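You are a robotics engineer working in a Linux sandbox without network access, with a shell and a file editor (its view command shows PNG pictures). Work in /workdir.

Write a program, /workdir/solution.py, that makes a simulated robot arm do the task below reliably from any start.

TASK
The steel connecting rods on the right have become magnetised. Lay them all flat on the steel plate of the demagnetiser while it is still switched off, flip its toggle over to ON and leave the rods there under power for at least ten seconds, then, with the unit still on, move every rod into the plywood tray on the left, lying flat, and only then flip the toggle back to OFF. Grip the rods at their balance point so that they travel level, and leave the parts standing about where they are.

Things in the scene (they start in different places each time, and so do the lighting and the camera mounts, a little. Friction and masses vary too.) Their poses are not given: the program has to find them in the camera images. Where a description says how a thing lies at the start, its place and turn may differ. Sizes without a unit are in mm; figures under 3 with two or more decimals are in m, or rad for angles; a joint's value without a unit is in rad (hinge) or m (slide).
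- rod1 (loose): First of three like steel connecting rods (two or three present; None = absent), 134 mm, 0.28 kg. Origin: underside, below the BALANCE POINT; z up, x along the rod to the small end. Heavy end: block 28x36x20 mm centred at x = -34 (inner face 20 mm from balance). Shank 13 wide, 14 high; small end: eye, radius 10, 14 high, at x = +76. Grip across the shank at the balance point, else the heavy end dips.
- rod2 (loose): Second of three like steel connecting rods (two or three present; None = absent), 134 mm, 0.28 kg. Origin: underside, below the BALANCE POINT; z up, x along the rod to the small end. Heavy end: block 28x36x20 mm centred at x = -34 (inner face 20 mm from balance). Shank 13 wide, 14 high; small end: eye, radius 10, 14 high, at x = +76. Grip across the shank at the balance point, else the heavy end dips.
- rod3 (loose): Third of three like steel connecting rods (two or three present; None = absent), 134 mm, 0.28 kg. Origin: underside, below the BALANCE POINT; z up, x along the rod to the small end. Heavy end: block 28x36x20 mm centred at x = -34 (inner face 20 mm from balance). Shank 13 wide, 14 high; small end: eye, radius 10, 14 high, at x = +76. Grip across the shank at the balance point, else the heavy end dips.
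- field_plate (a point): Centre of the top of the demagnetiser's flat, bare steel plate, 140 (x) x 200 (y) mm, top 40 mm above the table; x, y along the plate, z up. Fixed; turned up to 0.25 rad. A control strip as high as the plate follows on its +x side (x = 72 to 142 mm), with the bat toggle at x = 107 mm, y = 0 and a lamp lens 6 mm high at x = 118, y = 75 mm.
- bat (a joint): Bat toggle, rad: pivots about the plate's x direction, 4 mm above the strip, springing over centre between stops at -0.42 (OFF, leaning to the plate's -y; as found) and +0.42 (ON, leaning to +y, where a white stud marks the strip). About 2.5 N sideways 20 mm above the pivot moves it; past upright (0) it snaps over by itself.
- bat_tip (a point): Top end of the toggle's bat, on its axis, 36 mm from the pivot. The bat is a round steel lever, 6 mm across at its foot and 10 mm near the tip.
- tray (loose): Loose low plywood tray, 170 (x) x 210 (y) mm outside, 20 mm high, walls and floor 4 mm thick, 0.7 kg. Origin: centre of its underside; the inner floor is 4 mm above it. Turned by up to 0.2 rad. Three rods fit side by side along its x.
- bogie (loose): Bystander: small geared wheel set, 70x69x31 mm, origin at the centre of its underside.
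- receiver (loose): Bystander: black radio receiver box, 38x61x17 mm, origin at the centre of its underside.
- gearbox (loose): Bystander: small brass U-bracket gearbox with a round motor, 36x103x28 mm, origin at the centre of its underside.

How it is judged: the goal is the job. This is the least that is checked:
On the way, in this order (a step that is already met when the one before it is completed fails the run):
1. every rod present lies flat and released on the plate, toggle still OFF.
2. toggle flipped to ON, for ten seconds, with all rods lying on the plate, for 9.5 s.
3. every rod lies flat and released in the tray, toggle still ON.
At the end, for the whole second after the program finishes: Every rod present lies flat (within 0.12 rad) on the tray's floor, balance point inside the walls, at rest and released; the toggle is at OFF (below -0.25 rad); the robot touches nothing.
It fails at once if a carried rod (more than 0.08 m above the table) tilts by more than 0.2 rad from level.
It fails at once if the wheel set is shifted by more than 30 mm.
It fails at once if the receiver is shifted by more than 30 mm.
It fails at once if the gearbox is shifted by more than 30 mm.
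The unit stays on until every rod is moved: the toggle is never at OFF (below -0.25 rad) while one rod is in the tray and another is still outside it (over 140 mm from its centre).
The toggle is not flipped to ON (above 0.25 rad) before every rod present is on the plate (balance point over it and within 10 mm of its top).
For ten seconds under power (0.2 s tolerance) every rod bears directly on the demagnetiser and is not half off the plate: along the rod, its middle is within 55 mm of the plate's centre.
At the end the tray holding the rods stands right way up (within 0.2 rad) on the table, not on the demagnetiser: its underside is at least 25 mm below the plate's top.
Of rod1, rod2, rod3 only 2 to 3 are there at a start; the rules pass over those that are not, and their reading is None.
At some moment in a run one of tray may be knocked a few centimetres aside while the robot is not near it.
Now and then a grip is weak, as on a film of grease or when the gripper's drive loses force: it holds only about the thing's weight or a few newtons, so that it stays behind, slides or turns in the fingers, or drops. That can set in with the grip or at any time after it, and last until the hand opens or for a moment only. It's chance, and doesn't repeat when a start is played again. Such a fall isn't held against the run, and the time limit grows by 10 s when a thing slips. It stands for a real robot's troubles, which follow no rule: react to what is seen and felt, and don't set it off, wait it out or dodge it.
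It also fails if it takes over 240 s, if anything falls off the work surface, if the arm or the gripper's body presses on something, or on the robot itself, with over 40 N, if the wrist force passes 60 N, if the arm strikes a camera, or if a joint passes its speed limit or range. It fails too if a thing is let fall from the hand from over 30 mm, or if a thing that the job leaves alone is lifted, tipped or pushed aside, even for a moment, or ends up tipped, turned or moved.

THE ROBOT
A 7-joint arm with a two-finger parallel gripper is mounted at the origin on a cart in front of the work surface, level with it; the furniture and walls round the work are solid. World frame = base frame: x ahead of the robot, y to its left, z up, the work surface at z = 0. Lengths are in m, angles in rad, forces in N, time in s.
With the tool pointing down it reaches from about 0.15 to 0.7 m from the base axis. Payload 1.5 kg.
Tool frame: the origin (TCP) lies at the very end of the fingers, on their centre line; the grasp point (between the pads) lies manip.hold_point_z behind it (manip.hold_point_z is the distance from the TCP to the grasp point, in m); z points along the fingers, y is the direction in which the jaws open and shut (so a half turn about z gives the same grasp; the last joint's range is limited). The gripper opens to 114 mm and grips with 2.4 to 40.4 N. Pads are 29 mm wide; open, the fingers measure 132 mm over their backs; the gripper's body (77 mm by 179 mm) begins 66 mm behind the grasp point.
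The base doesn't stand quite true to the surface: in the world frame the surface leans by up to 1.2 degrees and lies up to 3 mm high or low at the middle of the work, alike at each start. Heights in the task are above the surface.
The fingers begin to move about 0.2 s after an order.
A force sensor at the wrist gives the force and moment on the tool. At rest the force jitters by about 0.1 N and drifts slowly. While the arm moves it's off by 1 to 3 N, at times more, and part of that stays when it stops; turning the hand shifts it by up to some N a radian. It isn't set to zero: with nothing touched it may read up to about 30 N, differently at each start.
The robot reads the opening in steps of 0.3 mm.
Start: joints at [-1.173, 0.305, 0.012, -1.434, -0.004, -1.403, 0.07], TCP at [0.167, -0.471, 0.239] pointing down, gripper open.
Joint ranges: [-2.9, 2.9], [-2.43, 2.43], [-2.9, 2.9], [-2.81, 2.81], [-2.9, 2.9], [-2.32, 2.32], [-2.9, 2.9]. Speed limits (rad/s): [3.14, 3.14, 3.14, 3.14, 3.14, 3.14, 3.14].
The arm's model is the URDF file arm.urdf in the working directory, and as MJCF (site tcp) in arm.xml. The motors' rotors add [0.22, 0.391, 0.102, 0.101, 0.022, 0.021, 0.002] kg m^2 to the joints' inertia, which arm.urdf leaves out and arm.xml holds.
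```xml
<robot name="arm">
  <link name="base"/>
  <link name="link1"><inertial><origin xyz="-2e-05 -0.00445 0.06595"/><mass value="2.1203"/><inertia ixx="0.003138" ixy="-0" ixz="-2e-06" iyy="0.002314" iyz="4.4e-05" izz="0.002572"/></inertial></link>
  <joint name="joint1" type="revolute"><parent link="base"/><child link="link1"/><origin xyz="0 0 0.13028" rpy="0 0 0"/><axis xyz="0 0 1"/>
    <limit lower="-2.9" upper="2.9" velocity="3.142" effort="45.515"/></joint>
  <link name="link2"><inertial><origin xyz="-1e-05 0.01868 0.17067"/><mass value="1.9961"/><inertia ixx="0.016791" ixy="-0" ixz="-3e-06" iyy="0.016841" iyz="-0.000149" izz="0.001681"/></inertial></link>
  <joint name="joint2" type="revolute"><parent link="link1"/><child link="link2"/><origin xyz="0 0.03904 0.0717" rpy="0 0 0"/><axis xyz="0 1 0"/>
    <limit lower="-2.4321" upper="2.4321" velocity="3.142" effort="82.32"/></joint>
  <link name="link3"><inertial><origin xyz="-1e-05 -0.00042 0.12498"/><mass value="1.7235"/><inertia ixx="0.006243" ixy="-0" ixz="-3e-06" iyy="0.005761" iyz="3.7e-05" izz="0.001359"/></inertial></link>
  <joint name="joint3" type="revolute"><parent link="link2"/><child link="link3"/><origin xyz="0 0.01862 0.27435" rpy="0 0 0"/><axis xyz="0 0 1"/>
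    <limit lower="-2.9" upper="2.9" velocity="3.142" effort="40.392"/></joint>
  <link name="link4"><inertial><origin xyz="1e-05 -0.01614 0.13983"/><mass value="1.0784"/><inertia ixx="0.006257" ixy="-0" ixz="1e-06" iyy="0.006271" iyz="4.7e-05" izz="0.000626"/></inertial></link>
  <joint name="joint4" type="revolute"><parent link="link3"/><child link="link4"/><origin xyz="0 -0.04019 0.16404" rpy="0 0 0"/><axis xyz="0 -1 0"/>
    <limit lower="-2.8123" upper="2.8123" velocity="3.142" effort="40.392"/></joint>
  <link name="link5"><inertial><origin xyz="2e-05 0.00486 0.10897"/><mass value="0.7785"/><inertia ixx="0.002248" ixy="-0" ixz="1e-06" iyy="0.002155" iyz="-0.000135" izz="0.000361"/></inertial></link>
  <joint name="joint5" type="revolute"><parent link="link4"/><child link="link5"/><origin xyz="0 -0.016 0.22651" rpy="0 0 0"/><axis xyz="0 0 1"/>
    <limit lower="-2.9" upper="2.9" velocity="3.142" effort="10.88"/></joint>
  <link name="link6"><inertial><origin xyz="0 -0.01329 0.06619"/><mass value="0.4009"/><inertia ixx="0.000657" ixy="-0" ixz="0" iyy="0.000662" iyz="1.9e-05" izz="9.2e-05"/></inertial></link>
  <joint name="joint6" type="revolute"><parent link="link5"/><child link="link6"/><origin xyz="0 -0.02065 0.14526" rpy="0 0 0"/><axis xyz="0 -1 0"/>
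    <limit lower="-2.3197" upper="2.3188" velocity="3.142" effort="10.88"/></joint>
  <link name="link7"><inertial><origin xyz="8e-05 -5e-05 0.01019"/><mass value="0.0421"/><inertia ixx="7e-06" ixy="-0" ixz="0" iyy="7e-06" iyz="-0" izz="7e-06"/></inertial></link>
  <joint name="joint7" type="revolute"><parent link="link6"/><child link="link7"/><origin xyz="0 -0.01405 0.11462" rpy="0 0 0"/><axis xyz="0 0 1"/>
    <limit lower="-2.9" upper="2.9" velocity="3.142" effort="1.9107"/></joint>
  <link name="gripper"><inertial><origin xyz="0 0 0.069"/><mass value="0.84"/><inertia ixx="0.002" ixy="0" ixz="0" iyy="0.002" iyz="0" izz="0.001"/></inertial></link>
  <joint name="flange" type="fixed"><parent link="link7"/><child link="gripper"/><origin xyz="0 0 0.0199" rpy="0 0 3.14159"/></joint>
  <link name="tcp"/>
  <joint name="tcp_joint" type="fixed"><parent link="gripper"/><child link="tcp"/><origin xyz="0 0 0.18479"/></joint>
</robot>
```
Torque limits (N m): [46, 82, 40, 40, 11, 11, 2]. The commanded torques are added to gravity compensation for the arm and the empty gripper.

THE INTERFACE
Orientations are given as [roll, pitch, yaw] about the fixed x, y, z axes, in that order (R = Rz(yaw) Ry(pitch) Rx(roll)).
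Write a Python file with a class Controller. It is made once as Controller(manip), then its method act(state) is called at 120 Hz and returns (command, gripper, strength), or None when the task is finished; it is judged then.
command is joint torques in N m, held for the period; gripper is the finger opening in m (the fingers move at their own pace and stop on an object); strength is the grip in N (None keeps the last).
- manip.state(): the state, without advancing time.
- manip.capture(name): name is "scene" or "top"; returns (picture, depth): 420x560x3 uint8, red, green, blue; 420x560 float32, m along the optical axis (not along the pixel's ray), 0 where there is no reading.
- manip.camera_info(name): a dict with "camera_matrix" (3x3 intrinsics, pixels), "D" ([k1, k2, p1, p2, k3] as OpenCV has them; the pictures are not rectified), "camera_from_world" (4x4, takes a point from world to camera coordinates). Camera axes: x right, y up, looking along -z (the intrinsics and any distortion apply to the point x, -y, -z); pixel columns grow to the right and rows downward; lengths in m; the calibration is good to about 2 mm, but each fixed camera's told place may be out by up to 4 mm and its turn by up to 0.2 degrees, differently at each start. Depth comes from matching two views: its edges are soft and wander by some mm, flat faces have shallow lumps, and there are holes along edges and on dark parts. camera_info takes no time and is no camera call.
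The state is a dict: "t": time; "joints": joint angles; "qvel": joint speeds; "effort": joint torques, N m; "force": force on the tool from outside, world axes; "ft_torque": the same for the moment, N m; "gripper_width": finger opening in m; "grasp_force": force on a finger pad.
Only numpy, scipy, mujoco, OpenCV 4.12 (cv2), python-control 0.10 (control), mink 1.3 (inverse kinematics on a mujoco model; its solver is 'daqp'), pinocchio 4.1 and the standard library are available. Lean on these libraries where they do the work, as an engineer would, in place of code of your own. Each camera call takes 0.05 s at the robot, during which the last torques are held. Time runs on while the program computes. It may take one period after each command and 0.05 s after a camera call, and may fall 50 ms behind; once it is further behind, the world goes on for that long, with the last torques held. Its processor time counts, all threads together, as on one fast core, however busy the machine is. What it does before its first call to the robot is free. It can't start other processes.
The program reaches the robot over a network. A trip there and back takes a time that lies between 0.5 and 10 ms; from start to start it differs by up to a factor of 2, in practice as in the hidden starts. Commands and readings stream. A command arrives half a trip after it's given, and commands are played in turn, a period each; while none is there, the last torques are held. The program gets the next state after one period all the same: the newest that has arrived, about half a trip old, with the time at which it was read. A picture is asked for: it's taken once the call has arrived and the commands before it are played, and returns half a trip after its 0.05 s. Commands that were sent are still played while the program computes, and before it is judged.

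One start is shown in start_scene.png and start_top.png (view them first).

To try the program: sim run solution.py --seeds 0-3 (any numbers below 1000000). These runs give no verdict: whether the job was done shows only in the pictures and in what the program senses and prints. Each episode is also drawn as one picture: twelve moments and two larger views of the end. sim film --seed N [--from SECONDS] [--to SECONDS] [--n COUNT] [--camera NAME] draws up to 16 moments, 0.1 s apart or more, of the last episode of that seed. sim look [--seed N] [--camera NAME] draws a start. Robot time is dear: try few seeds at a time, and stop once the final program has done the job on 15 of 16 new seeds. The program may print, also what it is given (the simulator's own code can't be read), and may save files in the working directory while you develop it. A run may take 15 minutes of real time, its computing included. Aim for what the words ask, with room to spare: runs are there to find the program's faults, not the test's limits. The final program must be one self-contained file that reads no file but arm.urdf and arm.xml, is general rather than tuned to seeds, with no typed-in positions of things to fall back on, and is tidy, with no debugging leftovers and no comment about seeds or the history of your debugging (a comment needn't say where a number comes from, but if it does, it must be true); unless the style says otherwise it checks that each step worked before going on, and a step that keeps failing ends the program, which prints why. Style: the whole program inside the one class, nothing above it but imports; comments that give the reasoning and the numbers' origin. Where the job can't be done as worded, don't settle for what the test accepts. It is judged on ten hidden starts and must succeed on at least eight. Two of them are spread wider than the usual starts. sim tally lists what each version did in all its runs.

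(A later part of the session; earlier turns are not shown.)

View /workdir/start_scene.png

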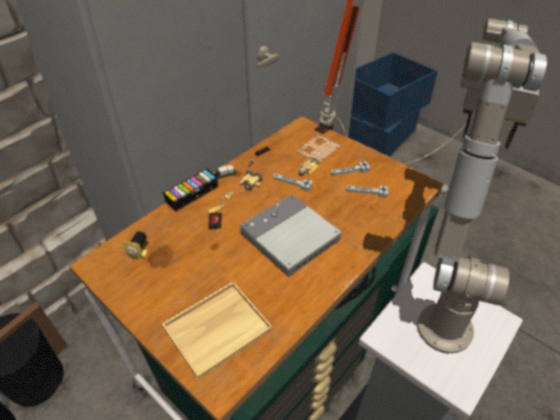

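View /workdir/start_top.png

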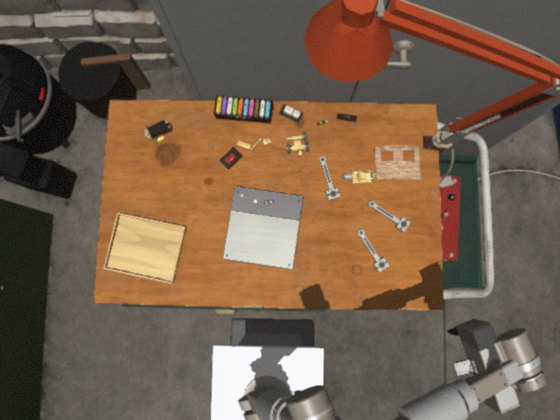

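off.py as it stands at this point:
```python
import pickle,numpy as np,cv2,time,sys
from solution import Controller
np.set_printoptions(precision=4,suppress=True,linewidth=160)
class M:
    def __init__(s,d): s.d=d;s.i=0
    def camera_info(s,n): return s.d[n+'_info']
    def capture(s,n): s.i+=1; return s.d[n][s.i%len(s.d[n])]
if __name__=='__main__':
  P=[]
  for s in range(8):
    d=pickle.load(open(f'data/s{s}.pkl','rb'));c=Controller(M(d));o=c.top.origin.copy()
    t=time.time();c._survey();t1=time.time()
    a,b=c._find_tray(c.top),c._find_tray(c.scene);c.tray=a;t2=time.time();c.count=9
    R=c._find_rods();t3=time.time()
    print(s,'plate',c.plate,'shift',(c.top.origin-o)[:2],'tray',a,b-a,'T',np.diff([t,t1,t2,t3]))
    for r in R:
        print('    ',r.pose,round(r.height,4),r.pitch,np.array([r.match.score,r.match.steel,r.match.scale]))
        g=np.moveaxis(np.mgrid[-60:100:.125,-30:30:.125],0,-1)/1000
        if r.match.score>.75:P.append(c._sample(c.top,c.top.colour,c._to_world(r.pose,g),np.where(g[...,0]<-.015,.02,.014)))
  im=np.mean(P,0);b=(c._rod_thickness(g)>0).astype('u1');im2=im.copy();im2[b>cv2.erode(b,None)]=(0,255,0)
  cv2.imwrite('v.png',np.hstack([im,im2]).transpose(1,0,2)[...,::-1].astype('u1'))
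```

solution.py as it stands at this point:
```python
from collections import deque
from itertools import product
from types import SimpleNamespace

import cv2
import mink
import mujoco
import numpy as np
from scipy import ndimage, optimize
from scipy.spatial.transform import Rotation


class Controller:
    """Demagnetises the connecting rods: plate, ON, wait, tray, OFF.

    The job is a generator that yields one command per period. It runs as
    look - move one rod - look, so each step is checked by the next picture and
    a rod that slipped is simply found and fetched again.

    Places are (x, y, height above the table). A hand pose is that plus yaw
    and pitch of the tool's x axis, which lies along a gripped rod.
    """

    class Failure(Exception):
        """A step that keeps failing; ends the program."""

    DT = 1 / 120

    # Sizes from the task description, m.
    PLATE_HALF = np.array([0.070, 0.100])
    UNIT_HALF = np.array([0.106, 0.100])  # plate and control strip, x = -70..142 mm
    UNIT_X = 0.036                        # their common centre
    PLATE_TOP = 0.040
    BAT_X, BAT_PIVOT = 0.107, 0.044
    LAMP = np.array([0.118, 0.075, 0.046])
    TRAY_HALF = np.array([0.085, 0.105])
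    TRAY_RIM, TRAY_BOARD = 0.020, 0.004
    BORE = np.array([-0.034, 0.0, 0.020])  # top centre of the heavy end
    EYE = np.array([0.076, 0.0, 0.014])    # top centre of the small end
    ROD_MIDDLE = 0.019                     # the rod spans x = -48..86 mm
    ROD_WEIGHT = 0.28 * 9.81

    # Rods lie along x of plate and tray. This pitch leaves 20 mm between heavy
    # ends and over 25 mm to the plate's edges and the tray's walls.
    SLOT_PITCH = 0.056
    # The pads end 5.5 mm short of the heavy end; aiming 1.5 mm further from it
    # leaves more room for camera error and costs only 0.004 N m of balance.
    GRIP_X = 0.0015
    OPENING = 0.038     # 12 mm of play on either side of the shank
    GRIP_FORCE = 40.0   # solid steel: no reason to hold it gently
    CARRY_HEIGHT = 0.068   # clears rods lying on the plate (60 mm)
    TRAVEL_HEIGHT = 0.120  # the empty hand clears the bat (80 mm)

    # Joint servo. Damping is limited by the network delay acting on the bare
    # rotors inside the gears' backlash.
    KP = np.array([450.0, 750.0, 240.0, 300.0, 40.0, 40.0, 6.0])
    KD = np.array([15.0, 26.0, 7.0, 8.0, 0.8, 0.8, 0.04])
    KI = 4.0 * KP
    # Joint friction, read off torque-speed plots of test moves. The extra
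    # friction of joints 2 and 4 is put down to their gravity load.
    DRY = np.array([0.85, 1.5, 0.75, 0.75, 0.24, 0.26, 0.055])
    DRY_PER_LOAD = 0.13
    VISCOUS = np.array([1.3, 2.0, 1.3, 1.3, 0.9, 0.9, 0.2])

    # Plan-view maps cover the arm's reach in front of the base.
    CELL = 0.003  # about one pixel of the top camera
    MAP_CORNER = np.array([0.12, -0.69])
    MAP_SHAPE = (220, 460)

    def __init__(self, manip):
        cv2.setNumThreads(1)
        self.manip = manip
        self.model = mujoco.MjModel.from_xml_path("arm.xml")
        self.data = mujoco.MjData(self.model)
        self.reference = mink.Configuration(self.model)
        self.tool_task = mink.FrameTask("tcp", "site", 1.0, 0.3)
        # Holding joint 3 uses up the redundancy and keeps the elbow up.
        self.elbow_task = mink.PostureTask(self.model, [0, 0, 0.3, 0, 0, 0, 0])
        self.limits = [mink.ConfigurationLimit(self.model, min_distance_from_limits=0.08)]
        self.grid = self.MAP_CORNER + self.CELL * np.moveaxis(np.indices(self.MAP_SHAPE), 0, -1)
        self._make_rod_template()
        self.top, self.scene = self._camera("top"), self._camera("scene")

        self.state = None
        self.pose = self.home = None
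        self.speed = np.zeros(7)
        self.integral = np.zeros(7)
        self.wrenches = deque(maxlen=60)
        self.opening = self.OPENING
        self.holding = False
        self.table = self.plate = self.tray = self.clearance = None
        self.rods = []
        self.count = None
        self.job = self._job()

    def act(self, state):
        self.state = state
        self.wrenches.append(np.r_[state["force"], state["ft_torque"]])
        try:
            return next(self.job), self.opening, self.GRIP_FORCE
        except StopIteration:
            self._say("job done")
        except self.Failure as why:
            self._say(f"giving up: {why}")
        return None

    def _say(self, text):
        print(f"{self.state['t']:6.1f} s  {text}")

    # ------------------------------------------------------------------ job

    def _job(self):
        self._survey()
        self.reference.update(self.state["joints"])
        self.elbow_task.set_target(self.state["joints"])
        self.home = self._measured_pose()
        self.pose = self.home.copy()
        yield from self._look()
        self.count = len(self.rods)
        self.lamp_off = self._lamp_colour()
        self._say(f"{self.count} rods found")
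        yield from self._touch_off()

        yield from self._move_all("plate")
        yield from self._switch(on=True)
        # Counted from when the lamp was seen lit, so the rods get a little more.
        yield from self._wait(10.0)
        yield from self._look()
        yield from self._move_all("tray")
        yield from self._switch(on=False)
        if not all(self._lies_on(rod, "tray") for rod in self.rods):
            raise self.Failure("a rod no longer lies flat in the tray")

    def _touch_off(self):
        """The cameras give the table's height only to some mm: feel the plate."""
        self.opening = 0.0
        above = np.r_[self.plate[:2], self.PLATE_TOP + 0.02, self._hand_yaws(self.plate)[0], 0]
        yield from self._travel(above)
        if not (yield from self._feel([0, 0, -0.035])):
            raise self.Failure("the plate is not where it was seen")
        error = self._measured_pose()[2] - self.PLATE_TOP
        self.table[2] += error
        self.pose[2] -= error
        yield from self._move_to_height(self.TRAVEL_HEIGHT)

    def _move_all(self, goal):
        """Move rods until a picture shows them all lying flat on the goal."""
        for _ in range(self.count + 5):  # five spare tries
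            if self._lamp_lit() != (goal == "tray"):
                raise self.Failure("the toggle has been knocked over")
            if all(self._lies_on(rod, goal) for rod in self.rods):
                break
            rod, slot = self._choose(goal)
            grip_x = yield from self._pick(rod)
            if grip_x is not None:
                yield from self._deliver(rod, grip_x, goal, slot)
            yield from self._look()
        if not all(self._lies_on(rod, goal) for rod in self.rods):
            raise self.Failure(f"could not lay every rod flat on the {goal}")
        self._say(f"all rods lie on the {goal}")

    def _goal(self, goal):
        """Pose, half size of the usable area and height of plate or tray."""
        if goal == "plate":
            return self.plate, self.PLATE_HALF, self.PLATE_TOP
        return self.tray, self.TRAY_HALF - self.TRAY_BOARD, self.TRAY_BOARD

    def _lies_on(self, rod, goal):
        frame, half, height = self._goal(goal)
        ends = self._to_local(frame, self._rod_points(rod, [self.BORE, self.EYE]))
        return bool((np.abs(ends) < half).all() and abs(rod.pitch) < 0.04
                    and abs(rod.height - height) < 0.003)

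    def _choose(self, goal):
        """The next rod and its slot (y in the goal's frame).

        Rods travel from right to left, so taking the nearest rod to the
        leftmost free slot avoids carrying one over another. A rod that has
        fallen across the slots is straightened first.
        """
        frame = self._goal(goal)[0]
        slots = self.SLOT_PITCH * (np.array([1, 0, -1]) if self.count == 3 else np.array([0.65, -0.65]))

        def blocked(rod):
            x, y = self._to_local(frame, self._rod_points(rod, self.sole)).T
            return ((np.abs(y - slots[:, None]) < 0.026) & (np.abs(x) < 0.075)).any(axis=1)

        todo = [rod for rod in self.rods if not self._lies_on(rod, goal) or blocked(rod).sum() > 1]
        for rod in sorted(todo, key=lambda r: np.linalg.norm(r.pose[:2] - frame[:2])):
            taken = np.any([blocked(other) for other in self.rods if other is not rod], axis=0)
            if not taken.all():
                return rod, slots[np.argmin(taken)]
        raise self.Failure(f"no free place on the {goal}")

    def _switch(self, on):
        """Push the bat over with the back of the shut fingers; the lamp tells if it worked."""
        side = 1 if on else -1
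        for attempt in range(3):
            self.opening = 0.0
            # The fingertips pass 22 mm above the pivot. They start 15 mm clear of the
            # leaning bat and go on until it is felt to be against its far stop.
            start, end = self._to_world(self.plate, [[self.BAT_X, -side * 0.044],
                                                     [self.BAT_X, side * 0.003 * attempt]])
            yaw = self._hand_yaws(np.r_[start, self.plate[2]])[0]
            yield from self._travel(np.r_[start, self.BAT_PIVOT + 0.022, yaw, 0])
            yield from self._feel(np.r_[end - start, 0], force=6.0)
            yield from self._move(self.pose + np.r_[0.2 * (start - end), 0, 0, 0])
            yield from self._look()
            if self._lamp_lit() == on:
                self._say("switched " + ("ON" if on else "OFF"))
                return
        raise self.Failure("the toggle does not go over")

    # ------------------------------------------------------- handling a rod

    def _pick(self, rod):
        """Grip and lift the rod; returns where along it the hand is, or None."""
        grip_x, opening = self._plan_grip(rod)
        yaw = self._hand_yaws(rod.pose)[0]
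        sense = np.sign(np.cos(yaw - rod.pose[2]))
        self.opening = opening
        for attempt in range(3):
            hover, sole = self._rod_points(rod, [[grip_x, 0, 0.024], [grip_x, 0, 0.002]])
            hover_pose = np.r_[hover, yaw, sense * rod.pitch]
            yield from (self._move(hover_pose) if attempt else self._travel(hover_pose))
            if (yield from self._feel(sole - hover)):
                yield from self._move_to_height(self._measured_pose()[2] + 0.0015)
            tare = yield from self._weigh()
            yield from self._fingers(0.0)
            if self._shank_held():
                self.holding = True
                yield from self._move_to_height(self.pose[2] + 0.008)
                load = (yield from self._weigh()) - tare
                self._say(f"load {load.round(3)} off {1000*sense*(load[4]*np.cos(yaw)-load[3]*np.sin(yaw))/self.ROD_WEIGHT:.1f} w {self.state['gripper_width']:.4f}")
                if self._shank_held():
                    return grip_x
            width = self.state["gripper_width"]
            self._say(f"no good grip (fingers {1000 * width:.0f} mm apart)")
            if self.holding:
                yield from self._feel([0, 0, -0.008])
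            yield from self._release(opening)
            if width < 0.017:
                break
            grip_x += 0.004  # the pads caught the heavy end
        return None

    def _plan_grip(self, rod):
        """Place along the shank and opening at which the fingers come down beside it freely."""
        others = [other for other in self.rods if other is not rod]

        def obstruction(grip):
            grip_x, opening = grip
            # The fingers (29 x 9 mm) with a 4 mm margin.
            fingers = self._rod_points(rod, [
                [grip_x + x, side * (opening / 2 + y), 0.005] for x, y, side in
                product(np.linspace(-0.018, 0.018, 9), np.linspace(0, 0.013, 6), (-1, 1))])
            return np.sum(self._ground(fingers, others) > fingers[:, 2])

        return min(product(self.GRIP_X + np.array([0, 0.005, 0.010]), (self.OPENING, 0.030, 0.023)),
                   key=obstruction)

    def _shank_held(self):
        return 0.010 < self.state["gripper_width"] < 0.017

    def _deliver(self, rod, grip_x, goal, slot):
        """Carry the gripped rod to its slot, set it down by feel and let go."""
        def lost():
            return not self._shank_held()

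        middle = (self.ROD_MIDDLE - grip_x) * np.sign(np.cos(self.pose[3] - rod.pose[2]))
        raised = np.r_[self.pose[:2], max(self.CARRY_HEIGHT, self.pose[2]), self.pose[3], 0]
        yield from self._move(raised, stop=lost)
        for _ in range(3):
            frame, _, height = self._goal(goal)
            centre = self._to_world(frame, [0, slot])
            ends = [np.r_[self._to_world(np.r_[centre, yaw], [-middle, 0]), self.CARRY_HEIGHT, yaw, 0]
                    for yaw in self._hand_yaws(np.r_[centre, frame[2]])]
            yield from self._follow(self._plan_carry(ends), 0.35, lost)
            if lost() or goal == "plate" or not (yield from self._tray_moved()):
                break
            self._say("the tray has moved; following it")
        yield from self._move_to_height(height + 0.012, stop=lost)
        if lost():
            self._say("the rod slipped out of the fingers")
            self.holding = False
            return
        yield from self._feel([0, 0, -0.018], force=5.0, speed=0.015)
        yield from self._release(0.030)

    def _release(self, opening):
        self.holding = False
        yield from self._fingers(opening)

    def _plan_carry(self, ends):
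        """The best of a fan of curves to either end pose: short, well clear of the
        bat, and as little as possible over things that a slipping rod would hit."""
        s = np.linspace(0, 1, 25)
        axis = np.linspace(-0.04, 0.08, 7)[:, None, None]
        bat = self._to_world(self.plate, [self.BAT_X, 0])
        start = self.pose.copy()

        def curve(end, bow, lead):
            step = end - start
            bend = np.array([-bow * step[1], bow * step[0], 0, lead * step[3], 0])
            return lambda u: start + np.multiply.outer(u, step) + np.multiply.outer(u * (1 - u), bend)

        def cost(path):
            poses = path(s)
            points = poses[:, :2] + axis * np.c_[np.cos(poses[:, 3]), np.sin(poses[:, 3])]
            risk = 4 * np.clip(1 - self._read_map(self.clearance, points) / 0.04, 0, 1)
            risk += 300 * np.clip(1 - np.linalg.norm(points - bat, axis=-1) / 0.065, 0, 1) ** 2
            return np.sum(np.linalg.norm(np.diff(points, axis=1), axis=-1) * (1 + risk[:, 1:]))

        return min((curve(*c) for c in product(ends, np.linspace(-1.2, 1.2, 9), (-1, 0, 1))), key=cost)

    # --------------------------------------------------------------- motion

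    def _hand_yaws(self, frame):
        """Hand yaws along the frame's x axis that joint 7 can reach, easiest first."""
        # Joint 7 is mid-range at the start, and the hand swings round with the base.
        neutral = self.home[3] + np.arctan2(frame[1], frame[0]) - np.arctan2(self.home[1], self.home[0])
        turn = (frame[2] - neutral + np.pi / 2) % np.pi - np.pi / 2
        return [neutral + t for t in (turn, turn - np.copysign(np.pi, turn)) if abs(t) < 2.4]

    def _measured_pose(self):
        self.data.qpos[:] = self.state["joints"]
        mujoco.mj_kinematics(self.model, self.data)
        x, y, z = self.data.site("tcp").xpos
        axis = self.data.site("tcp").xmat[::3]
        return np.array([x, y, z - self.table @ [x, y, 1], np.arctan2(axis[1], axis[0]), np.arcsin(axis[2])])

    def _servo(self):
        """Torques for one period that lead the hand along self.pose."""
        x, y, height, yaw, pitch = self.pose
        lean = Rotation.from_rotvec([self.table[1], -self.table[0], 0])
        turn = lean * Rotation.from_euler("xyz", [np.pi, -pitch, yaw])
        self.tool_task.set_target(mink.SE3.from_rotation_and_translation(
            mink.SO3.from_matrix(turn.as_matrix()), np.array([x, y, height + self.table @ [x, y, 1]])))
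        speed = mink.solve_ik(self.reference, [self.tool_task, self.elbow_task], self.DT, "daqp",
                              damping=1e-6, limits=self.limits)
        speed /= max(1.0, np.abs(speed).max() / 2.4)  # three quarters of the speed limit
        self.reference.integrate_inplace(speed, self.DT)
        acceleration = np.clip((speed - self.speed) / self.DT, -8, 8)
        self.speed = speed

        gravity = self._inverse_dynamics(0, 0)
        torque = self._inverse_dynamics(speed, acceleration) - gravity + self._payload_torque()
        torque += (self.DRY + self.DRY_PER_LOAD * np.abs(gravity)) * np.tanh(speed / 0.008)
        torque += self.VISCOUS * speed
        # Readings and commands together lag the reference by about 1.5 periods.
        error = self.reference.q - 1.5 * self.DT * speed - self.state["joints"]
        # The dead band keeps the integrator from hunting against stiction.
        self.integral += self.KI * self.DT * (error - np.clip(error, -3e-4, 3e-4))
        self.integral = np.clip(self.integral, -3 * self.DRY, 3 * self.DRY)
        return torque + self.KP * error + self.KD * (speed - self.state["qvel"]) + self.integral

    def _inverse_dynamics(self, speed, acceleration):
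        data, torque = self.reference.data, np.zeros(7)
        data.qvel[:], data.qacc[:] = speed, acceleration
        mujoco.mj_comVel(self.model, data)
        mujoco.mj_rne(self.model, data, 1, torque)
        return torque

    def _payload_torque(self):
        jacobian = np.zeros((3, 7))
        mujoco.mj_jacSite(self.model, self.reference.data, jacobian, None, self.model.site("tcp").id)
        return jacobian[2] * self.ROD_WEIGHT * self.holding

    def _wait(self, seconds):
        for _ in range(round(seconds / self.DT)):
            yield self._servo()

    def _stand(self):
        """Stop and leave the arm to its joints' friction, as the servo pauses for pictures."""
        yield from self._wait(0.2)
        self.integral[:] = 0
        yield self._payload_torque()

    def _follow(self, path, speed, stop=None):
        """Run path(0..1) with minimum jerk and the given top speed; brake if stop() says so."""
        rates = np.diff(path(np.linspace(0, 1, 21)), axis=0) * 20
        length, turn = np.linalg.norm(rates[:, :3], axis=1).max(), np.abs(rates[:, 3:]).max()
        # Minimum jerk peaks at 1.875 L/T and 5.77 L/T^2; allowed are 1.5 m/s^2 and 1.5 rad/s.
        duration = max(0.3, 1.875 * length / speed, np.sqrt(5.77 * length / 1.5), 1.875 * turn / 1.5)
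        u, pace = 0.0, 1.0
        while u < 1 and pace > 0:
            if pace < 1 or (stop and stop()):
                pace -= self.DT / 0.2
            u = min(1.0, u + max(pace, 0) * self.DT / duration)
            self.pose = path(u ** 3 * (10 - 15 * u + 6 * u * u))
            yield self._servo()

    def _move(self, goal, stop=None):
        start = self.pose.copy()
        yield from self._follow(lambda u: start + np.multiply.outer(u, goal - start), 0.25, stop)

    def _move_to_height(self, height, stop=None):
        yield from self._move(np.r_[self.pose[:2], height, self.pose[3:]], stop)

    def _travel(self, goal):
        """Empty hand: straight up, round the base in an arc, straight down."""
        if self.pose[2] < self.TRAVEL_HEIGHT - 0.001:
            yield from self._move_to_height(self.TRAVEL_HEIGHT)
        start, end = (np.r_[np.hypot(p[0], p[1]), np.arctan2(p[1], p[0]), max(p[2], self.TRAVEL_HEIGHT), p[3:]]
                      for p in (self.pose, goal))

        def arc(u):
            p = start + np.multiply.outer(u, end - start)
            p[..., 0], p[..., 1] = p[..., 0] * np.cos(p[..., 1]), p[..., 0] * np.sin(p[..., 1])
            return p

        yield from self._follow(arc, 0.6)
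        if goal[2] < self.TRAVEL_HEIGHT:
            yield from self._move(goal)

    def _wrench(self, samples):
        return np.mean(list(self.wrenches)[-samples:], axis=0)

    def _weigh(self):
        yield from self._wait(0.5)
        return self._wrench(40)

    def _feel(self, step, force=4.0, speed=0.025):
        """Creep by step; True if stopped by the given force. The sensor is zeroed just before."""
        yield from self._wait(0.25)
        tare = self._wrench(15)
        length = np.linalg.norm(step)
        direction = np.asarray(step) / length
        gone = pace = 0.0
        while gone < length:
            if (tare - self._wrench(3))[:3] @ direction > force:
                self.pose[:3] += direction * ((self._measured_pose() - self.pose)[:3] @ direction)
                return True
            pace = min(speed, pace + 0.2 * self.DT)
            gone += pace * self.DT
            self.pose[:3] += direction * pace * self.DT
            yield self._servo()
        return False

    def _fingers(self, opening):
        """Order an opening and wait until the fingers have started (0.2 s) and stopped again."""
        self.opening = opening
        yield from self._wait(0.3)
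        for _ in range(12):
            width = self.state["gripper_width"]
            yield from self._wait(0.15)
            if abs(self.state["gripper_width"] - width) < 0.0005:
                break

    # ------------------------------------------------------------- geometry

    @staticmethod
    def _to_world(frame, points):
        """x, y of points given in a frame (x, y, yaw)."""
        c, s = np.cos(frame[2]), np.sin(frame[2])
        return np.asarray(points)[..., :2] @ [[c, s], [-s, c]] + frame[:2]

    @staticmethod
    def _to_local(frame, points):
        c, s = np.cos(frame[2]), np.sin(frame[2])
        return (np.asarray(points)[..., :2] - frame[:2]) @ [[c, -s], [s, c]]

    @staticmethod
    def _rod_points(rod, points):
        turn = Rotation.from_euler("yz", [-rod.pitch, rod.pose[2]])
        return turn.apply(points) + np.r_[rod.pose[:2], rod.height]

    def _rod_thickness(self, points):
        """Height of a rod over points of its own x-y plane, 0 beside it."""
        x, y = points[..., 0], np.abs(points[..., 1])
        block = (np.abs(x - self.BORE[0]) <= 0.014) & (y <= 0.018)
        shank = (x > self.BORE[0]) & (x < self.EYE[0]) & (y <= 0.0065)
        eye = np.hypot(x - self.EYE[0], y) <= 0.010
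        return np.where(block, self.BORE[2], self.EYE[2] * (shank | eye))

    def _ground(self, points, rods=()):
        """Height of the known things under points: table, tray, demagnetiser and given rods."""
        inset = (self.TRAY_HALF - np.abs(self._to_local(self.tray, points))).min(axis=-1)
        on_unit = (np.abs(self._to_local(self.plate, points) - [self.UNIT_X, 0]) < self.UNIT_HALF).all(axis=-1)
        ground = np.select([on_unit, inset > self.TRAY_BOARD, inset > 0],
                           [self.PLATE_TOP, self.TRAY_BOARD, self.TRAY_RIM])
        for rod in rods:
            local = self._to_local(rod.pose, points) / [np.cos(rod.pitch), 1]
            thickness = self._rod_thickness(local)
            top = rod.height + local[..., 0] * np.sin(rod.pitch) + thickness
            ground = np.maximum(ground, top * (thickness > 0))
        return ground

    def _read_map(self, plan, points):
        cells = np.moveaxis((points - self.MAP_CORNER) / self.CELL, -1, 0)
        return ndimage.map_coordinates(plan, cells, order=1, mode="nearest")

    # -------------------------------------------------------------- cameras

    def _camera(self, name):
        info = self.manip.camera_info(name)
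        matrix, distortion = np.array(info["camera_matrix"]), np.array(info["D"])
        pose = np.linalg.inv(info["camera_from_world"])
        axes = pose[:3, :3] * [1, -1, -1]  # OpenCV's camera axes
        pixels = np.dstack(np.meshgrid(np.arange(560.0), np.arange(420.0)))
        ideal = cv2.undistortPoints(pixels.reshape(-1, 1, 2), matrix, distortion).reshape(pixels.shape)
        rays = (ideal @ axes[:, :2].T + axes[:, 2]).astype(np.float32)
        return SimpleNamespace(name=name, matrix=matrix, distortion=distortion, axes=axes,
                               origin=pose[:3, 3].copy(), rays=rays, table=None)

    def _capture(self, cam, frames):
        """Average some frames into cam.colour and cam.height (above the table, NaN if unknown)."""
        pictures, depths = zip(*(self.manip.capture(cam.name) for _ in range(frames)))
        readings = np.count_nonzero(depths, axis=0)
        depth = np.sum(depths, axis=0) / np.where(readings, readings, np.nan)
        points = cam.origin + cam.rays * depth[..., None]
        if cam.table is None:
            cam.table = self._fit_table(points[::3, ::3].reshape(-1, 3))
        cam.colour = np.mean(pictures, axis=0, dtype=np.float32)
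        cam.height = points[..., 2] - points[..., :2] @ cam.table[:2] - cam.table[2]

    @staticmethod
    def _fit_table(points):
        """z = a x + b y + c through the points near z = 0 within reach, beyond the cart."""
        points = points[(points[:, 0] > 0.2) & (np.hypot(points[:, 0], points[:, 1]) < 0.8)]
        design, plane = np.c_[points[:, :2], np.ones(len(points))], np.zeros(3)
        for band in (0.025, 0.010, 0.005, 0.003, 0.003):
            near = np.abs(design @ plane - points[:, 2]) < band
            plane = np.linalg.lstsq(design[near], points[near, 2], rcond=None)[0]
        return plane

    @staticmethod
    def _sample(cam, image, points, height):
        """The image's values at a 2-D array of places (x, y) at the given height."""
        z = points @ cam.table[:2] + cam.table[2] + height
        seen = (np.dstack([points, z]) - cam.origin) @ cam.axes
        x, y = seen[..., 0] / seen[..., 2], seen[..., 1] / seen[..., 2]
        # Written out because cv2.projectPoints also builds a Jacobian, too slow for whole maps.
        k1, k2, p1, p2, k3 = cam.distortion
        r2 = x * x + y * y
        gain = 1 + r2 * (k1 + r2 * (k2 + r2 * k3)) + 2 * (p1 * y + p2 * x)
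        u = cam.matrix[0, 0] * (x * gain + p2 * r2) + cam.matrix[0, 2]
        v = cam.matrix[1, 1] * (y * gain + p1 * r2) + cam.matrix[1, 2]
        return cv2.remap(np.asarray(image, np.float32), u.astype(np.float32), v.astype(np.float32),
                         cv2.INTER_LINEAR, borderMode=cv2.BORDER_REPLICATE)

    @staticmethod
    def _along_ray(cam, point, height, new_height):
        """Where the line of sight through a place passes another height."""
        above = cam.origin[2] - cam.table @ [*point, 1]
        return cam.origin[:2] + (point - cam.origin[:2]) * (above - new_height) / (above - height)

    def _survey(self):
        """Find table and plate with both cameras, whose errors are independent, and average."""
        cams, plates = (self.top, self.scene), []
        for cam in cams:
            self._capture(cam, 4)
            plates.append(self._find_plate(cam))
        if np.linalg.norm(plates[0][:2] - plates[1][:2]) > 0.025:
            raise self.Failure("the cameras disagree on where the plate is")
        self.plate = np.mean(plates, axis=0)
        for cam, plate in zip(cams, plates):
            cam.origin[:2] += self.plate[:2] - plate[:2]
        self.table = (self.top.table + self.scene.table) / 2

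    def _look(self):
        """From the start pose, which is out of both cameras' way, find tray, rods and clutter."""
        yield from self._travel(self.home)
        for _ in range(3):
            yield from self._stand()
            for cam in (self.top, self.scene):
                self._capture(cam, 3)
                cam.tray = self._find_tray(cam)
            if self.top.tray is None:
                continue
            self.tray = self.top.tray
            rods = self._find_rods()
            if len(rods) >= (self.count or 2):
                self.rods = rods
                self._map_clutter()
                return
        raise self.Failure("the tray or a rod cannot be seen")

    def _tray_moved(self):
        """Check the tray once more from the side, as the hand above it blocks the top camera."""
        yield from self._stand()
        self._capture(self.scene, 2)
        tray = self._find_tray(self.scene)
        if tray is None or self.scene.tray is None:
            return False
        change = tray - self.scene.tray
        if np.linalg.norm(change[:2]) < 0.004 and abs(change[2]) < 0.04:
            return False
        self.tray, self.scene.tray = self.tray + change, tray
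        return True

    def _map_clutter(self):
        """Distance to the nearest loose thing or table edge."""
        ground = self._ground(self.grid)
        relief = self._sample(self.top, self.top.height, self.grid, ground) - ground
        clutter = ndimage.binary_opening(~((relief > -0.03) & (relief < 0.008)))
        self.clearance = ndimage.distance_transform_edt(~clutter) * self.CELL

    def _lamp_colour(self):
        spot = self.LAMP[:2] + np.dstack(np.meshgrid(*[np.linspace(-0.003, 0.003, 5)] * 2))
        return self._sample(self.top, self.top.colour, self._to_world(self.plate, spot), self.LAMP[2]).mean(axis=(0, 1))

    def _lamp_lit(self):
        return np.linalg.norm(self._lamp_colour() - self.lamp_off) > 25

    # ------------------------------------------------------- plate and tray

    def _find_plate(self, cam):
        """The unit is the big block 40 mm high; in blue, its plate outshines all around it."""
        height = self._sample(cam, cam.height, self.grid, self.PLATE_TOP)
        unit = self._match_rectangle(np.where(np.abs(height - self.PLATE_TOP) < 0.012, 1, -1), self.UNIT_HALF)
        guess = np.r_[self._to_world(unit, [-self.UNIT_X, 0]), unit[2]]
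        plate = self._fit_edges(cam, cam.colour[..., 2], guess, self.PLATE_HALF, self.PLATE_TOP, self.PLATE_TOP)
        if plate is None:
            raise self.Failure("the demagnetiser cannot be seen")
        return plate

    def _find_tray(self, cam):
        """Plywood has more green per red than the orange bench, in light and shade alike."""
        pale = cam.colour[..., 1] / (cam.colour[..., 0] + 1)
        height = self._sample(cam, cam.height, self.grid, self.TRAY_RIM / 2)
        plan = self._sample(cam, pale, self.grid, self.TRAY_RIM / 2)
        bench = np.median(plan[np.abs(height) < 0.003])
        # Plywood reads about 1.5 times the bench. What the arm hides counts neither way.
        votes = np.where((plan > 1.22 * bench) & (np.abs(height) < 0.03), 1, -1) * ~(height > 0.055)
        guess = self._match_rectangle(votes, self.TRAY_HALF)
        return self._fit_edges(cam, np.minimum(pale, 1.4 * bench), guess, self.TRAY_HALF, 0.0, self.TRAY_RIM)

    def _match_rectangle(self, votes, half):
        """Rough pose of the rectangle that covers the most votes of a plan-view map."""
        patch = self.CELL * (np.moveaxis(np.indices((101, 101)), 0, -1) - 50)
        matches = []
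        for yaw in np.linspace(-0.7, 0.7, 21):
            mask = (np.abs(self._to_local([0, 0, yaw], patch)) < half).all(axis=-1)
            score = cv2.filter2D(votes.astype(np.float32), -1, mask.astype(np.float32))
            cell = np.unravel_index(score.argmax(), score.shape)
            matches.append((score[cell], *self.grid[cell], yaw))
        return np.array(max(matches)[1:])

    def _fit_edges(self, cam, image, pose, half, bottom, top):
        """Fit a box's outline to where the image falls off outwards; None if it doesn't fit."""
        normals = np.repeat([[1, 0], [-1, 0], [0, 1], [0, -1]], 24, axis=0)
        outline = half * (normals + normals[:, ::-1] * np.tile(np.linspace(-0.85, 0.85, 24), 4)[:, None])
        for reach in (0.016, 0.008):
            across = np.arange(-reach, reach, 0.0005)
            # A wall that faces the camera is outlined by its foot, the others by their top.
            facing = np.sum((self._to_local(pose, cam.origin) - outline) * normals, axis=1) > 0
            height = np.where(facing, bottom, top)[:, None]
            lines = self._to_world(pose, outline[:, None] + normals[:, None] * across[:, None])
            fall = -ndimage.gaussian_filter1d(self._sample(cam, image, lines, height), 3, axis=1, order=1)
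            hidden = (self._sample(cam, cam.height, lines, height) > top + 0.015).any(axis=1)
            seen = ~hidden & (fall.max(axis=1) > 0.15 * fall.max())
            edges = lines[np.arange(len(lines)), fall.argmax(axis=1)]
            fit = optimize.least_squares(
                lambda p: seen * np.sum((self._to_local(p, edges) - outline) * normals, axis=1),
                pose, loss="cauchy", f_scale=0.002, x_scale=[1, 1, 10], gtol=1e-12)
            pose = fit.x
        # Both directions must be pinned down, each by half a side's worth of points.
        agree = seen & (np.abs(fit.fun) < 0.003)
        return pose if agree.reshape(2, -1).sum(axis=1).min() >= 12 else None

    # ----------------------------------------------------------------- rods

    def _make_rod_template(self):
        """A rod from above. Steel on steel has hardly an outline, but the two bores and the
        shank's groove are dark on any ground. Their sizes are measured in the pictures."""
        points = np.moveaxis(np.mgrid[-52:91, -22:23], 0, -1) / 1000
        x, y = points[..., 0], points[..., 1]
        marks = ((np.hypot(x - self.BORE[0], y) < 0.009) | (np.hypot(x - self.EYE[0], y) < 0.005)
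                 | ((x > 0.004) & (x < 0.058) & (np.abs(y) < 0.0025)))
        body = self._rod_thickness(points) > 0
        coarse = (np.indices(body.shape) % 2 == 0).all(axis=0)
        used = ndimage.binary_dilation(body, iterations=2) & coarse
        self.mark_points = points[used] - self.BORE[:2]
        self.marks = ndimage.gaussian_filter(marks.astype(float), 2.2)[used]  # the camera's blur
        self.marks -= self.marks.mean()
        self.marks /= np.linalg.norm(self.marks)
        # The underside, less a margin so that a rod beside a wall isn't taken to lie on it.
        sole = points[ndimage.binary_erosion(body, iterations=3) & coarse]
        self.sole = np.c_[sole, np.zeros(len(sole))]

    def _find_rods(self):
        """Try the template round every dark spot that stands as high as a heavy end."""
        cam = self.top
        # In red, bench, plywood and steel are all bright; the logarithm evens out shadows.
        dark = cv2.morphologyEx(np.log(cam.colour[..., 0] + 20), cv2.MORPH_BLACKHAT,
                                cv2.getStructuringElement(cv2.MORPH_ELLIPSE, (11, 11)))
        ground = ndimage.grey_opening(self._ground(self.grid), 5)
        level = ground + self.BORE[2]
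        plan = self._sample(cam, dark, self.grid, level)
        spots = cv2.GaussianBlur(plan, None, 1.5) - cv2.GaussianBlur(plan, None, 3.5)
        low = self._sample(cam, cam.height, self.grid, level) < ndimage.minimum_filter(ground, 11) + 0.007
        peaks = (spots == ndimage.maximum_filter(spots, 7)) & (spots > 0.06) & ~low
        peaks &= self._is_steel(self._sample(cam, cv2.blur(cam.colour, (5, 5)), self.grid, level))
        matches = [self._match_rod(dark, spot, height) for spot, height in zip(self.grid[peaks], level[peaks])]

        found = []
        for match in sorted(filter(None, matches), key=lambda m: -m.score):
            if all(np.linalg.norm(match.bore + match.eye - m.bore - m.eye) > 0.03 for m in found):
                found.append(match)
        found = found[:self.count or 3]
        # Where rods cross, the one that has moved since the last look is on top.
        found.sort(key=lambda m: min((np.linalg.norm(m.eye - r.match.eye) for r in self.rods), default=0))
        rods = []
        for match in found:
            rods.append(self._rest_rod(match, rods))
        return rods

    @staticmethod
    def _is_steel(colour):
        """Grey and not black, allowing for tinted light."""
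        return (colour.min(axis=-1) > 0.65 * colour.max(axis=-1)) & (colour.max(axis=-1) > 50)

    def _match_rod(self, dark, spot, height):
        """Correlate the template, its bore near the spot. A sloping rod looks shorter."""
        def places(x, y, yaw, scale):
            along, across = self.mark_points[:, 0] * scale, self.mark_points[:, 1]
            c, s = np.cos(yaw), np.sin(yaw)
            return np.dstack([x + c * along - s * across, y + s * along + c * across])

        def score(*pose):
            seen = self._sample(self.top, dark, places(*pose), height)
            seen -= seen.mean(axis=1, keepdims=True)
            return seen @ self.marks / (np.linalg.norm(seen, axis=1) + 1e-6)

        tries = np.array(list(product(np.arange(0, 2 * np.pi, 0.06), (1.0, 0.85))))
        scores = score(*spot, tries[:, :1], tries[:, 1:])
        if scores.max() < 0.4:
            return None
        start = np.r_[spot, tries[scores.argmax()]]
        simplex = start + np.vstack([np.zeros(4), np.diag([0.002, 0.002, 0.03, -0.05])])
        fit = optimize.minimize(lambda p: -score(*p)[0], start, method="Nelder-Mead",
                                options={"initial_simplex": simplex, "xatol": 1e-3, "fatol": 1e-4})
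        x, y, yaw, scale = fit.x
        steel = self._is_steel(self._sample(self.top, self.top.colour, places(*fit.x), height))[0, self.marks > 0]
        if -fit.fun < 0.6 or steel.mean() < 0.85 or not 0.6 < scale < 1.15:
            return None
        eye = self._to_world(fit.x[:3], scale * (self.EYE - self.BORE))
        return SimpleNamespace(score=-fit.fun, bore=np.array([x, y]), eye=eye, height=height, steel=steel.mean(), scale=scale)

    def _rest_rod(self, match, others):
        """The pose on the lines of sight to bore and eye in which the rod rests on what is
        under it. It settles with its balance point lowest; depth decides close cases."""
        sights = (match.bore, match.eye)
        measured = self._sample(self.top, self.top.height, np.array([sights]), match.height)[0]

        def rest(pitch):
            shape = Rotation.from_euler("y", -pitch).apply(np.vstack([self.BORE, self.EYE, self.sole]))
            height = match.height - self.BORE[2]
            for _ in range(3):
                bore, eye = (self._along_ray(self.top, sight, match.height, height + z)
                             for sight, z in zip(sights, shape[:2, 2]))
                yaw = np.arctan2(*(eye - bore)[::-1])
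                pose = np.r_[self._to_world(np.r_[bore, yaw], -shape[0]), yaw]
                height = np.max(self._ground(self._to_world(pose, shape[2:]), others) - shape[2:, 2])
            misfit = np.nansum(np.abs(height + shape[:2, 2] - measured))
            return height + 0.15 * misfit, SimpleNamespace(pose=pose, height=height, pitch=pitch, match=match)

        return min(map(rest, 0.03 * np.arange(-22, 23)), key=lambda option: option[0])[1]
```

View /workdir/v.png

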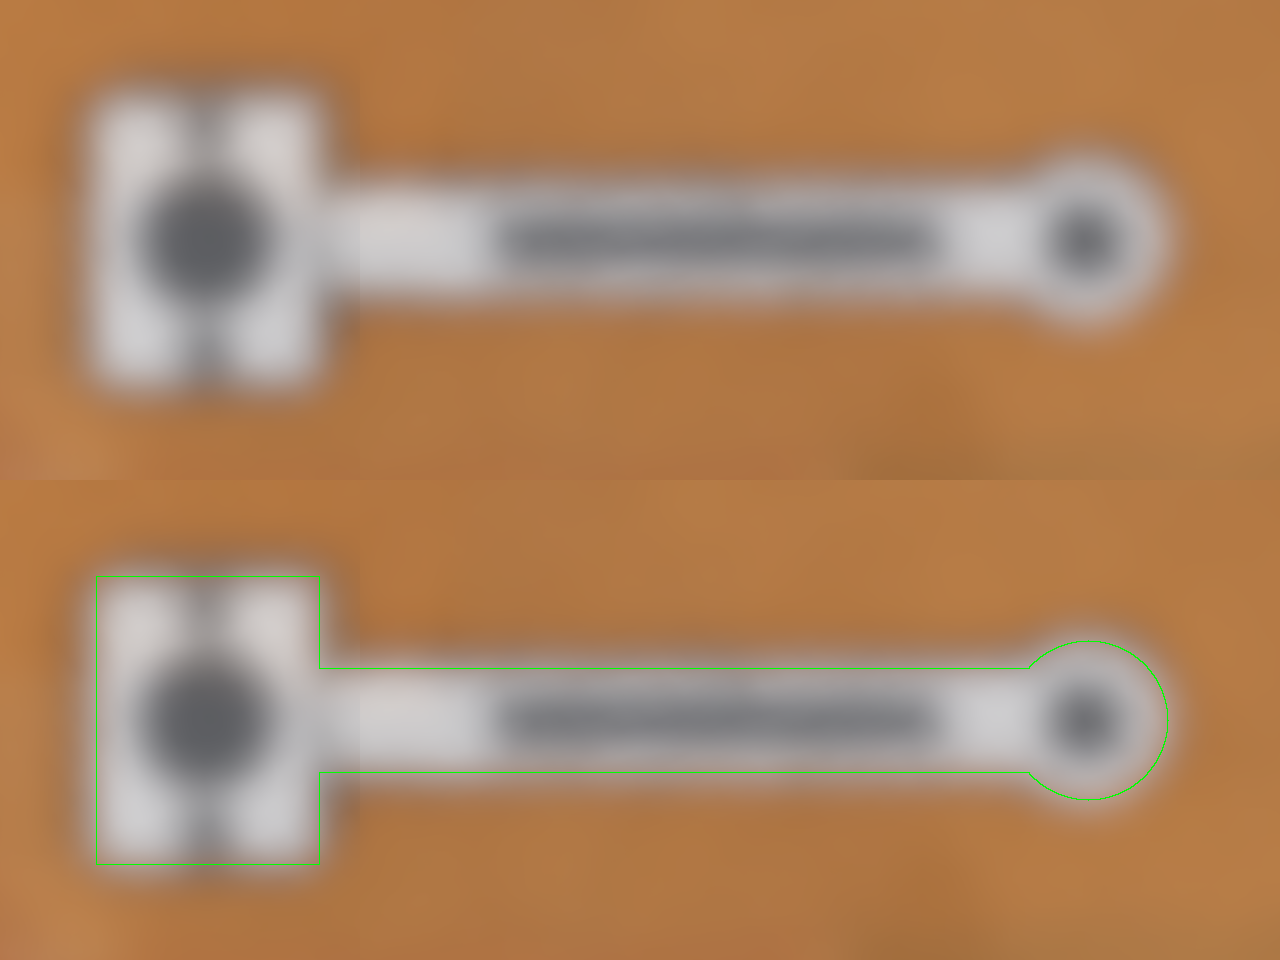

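```bash
cd /workdir; cat > ed.py <<'E'
def edit(*pairs):
    s=open('solution.py').read()
    for a,b in pairs:
        if isinstance(a,tuple):
            assert s.count(a[0])==1,(s.count(a[0]),a[0])
            i=s.index(a[0]);j=s.index(a[1],i) if a[1] else len(s);s=s[:i]+b+s[j:]
        else:
            assert s.count(a)==1,(s.count(a),a);s=s.replace(a,b)
    open('solution.py','w').write(s)
E
python - <<'E'
from ed import edit
edit((("        marks = ((np.hypot","        # The underside"),'''        marks = ((np.hypot(x - self.BORE[0], y) < 0.0085) | (np.hypot(x - self.EYE[0], y) < 0.005)
                 | ((x > 0.002) & (x < 0.058) & (np.abs(y) < 0.0025))
                 | (np.abs(x - self.BORE[0]) < 0.0015))  # the heavy end's split line
        body = self._rod_thickness(points) > 0
        coarse = (np.indices(body.shape) % 2 == 0).all(axis=0)
        used = body & coarse
        self.mark_points = points[used] - self.BORE[:2]
        # Blurred as by the camera. Brightness, shading and the ground's colour bleeding
        # in at the edges say nothing about the pose and are projected out.
        marks, bleed = (ndimage.gaussian_filter(1.0 * m, 2.2)[used] for m in (marks & body, ~body))
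        self.lighting = np.linalg.qr(np.c_[np.ones_like(bleed), x[used], bleed, bleed * np.sign(y[used])])[0]
        self.marks = marks - self.lighting @ (marks @ self.lighting)
        self.marks /= np.linalg.norm(self.marks)
'''),
("            seen -= seen.mean(axis=1, keepdims=True)\n","            seen = seen - seen @ self.lighting @ self.lighting.T\n"),
(("        dark = cv2.morphologyEx","        ground = ndimage.grey"),'''        dark = -np.log(cam.colour[..., 0] + 20)
        small = cv2.morphologyEx(dark, cv2.MORPH_TOPHAT, cv2.getStructuringElement(cv2.MORPH_ELLIPSE, (11, 11)))
'''),
("plan = self._sample(cam, dark, self.grid, level)","plan = self._sample(cam, small, self.grid, level)"),
(("        low = self._sample","        peaks &= self._is_steel"),'''        relief = self._sample(cam, cam.height, self.grid, level) - ndimage.minimum_filter(ground, 11)
        peaks = (spots == ndimage.maximum_filter(spots, 7)) & (spots > 0.06) & (relief > 0.005) & (relief < 0.08)
'''),
(("        if -fit.fun < 0.6","            return None\n        eye"),'''        # Neither on the floor nor part of something tall.
        on_bench = 0.004 < np.median(np.nan_to_num(self._sample(self.top, self.top.height, places(*fit.x), height))) < 0.08
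        if -fit.fun < 0.5 or steel.mean() < 0.85 or not on_bench or not 0.6 < scale < 1.15:
'''))
E
OMP_NUM_THREADS=1 python off.py
```

```text
0 plate [ 0.477   0.068  -0.2447] shift [-0.0054  0.001 ] tray [0.4733 0.3495 0.0194] [ 0.0014 -0.003  -0.0049] T [0.1706 0.1516 0.3691]
     [ 0.5472 -0.1271  0.268 ] 0.0 0.0 [0.9693 1.     0.9908]
     [ 0.4525 -0.1838 -1.4074] 0.0 0.0 [0.9553 1.     0.9881]
     [ 0.4732 -0.4428  2.1014] 0.0 0.0 [0.9528 0.972  1.0166]
     [ 0.5818 -0.0111 -1.3509] 0.04 0.0 [0.59   0.8785 0.8638]
1 plate [0.4094 0.0995 0.2249] shift [ 0.0011 -0.0002] tray [0.5349 0.4002 0.0188] [ 0.0004 -0.0023  0.0032] T [0.1621 0.1532 0.2863]
     [ 0.4041 -0.1122  0.102 ] 0.0 0.0 [0.9452 0.9813 0.9944]
     [ 0.5916 -0.3732  1.7366] 0.0 0.0 [0.8812 0.9502 1.0078]
     [ 0.5315  0.0896 -0.8798] 0.04 0.0 [0.6058 0.866  0.9868]
2 plate [ 0.4938  0.0042 -0.2033] shift [-0.0017  0.0014] tray [ 0.5743  0.2949 -0.0918] [ 0.0009 -0.0005  0.0035] T [0.1668 0.151  0.2663]
     [ 0.4401 -0.3466  0.5256] 0.0 0.0 [0.9546 0.9938 0.9973]
     [ 0.4483 -0.4742 -3.1007] 0.0 0.0 [0.9386 0.9969 1.0007]
     [ 0.4123 -0.2201  1.6606] 0.0 0.0 [0.9348 0.9907 0.9998]
3 plate [0.4502 0.0875 0.0445] shift [0.0001 0.0021] tray [0.5055 0.3635 0.0927] [ 0.0014 -0.0036  0.0009] T [0.163 0.154 0.352]
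     [ 0.48   -0.4491  2.4438] 0.0 0.0 [0.9463 0.9813 1.0155]
     [ 0.4261 -0.295  -3.0043] 0.0 0.0 [0.9386 0.9938 1.003 ]
     [ 0.799  -0.5349 -0.1207] 0.0 0.0 [0.5233 0.972  1.0415]
4 plate [ 0.527   0.0065 -0.2089] shift [0.0006 0.001 ] tray [0.4834 0.2737 0.1457] [ 0.001  -0.0032  0.0056] T [0.1625 0.1543 0.4306]
     [ 0.4054 -0.1674 -0.1316] 0.0 0.0 [0.9542 0.9969 0.991 ]
     [ 0.5777 -0.3924  3.025 ] 0.0 0.0 [0.9043 0.9626 1.01  ]
     [ 0.6304 -0.058  -1.3762] 0.04 0.0 [0.6465 0.8723 1.0722]
5 plate [ 0.493   0.1102 -0.106 ] shift [0.0006 0.002 ] tray [ 0.4787  0.3807 -0.1822] [ 0.001  -0.0027  0.0049] T [0.1666 0.1546 0.2241]
     [ 0.5532 -0.2389 -1.0506] 0.0 0.0 [0.957  1.     0.9797]
     [ 0.4124 -0.3223 -0.1975] 0.0 0.0 [0.9309 0.9844 0.9901]
     [ 0.6044  0.0616 -1.281 ] 0.04 0.0 [0.5484 0.866  1.0782]
6 plate [ 0.4962  0.0864 -0.0607] shift [0.0016 0.001 ] tray [0.4332 0.3767 0.0747] [ 0.0016 -0.0017 -0.0008] T [0.1627 0.1519 0.236 ]
     [ 0.4798 -0.222  -0.5682] 0.0 0.0 [0.9669 0.9969 0.9815]
     [ 0.5832 -0.1063 -2.8029] 0.0 0.0 [0.9467 0.9938 1.0075]
     [ 0.6125  0.0402 -1.0542] 0.04 0.0 [0.6907 0.8847 0.8155]
7 plate [ 0.4406  0.1122 -0.1366] shift [-0.003   0.0014] tray [0.6104 0.3644 0.1213] [ 0.0018 -0.0031  0.0008] T [0.164  0.1548 0.2626]
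     [ 0.5603 -0.129  -2.567 ] 0.0 0.0 [0.9563 0.9938 0.9966]
     [ 0.442  -0.2175  2.7136] 0.0 0.0 [0.9483 0.9844 0.9998]
     [ 0.5547  0.0575 -1.1378] 0.04 0.0 [0.5947 0.8723 0.8085]
```

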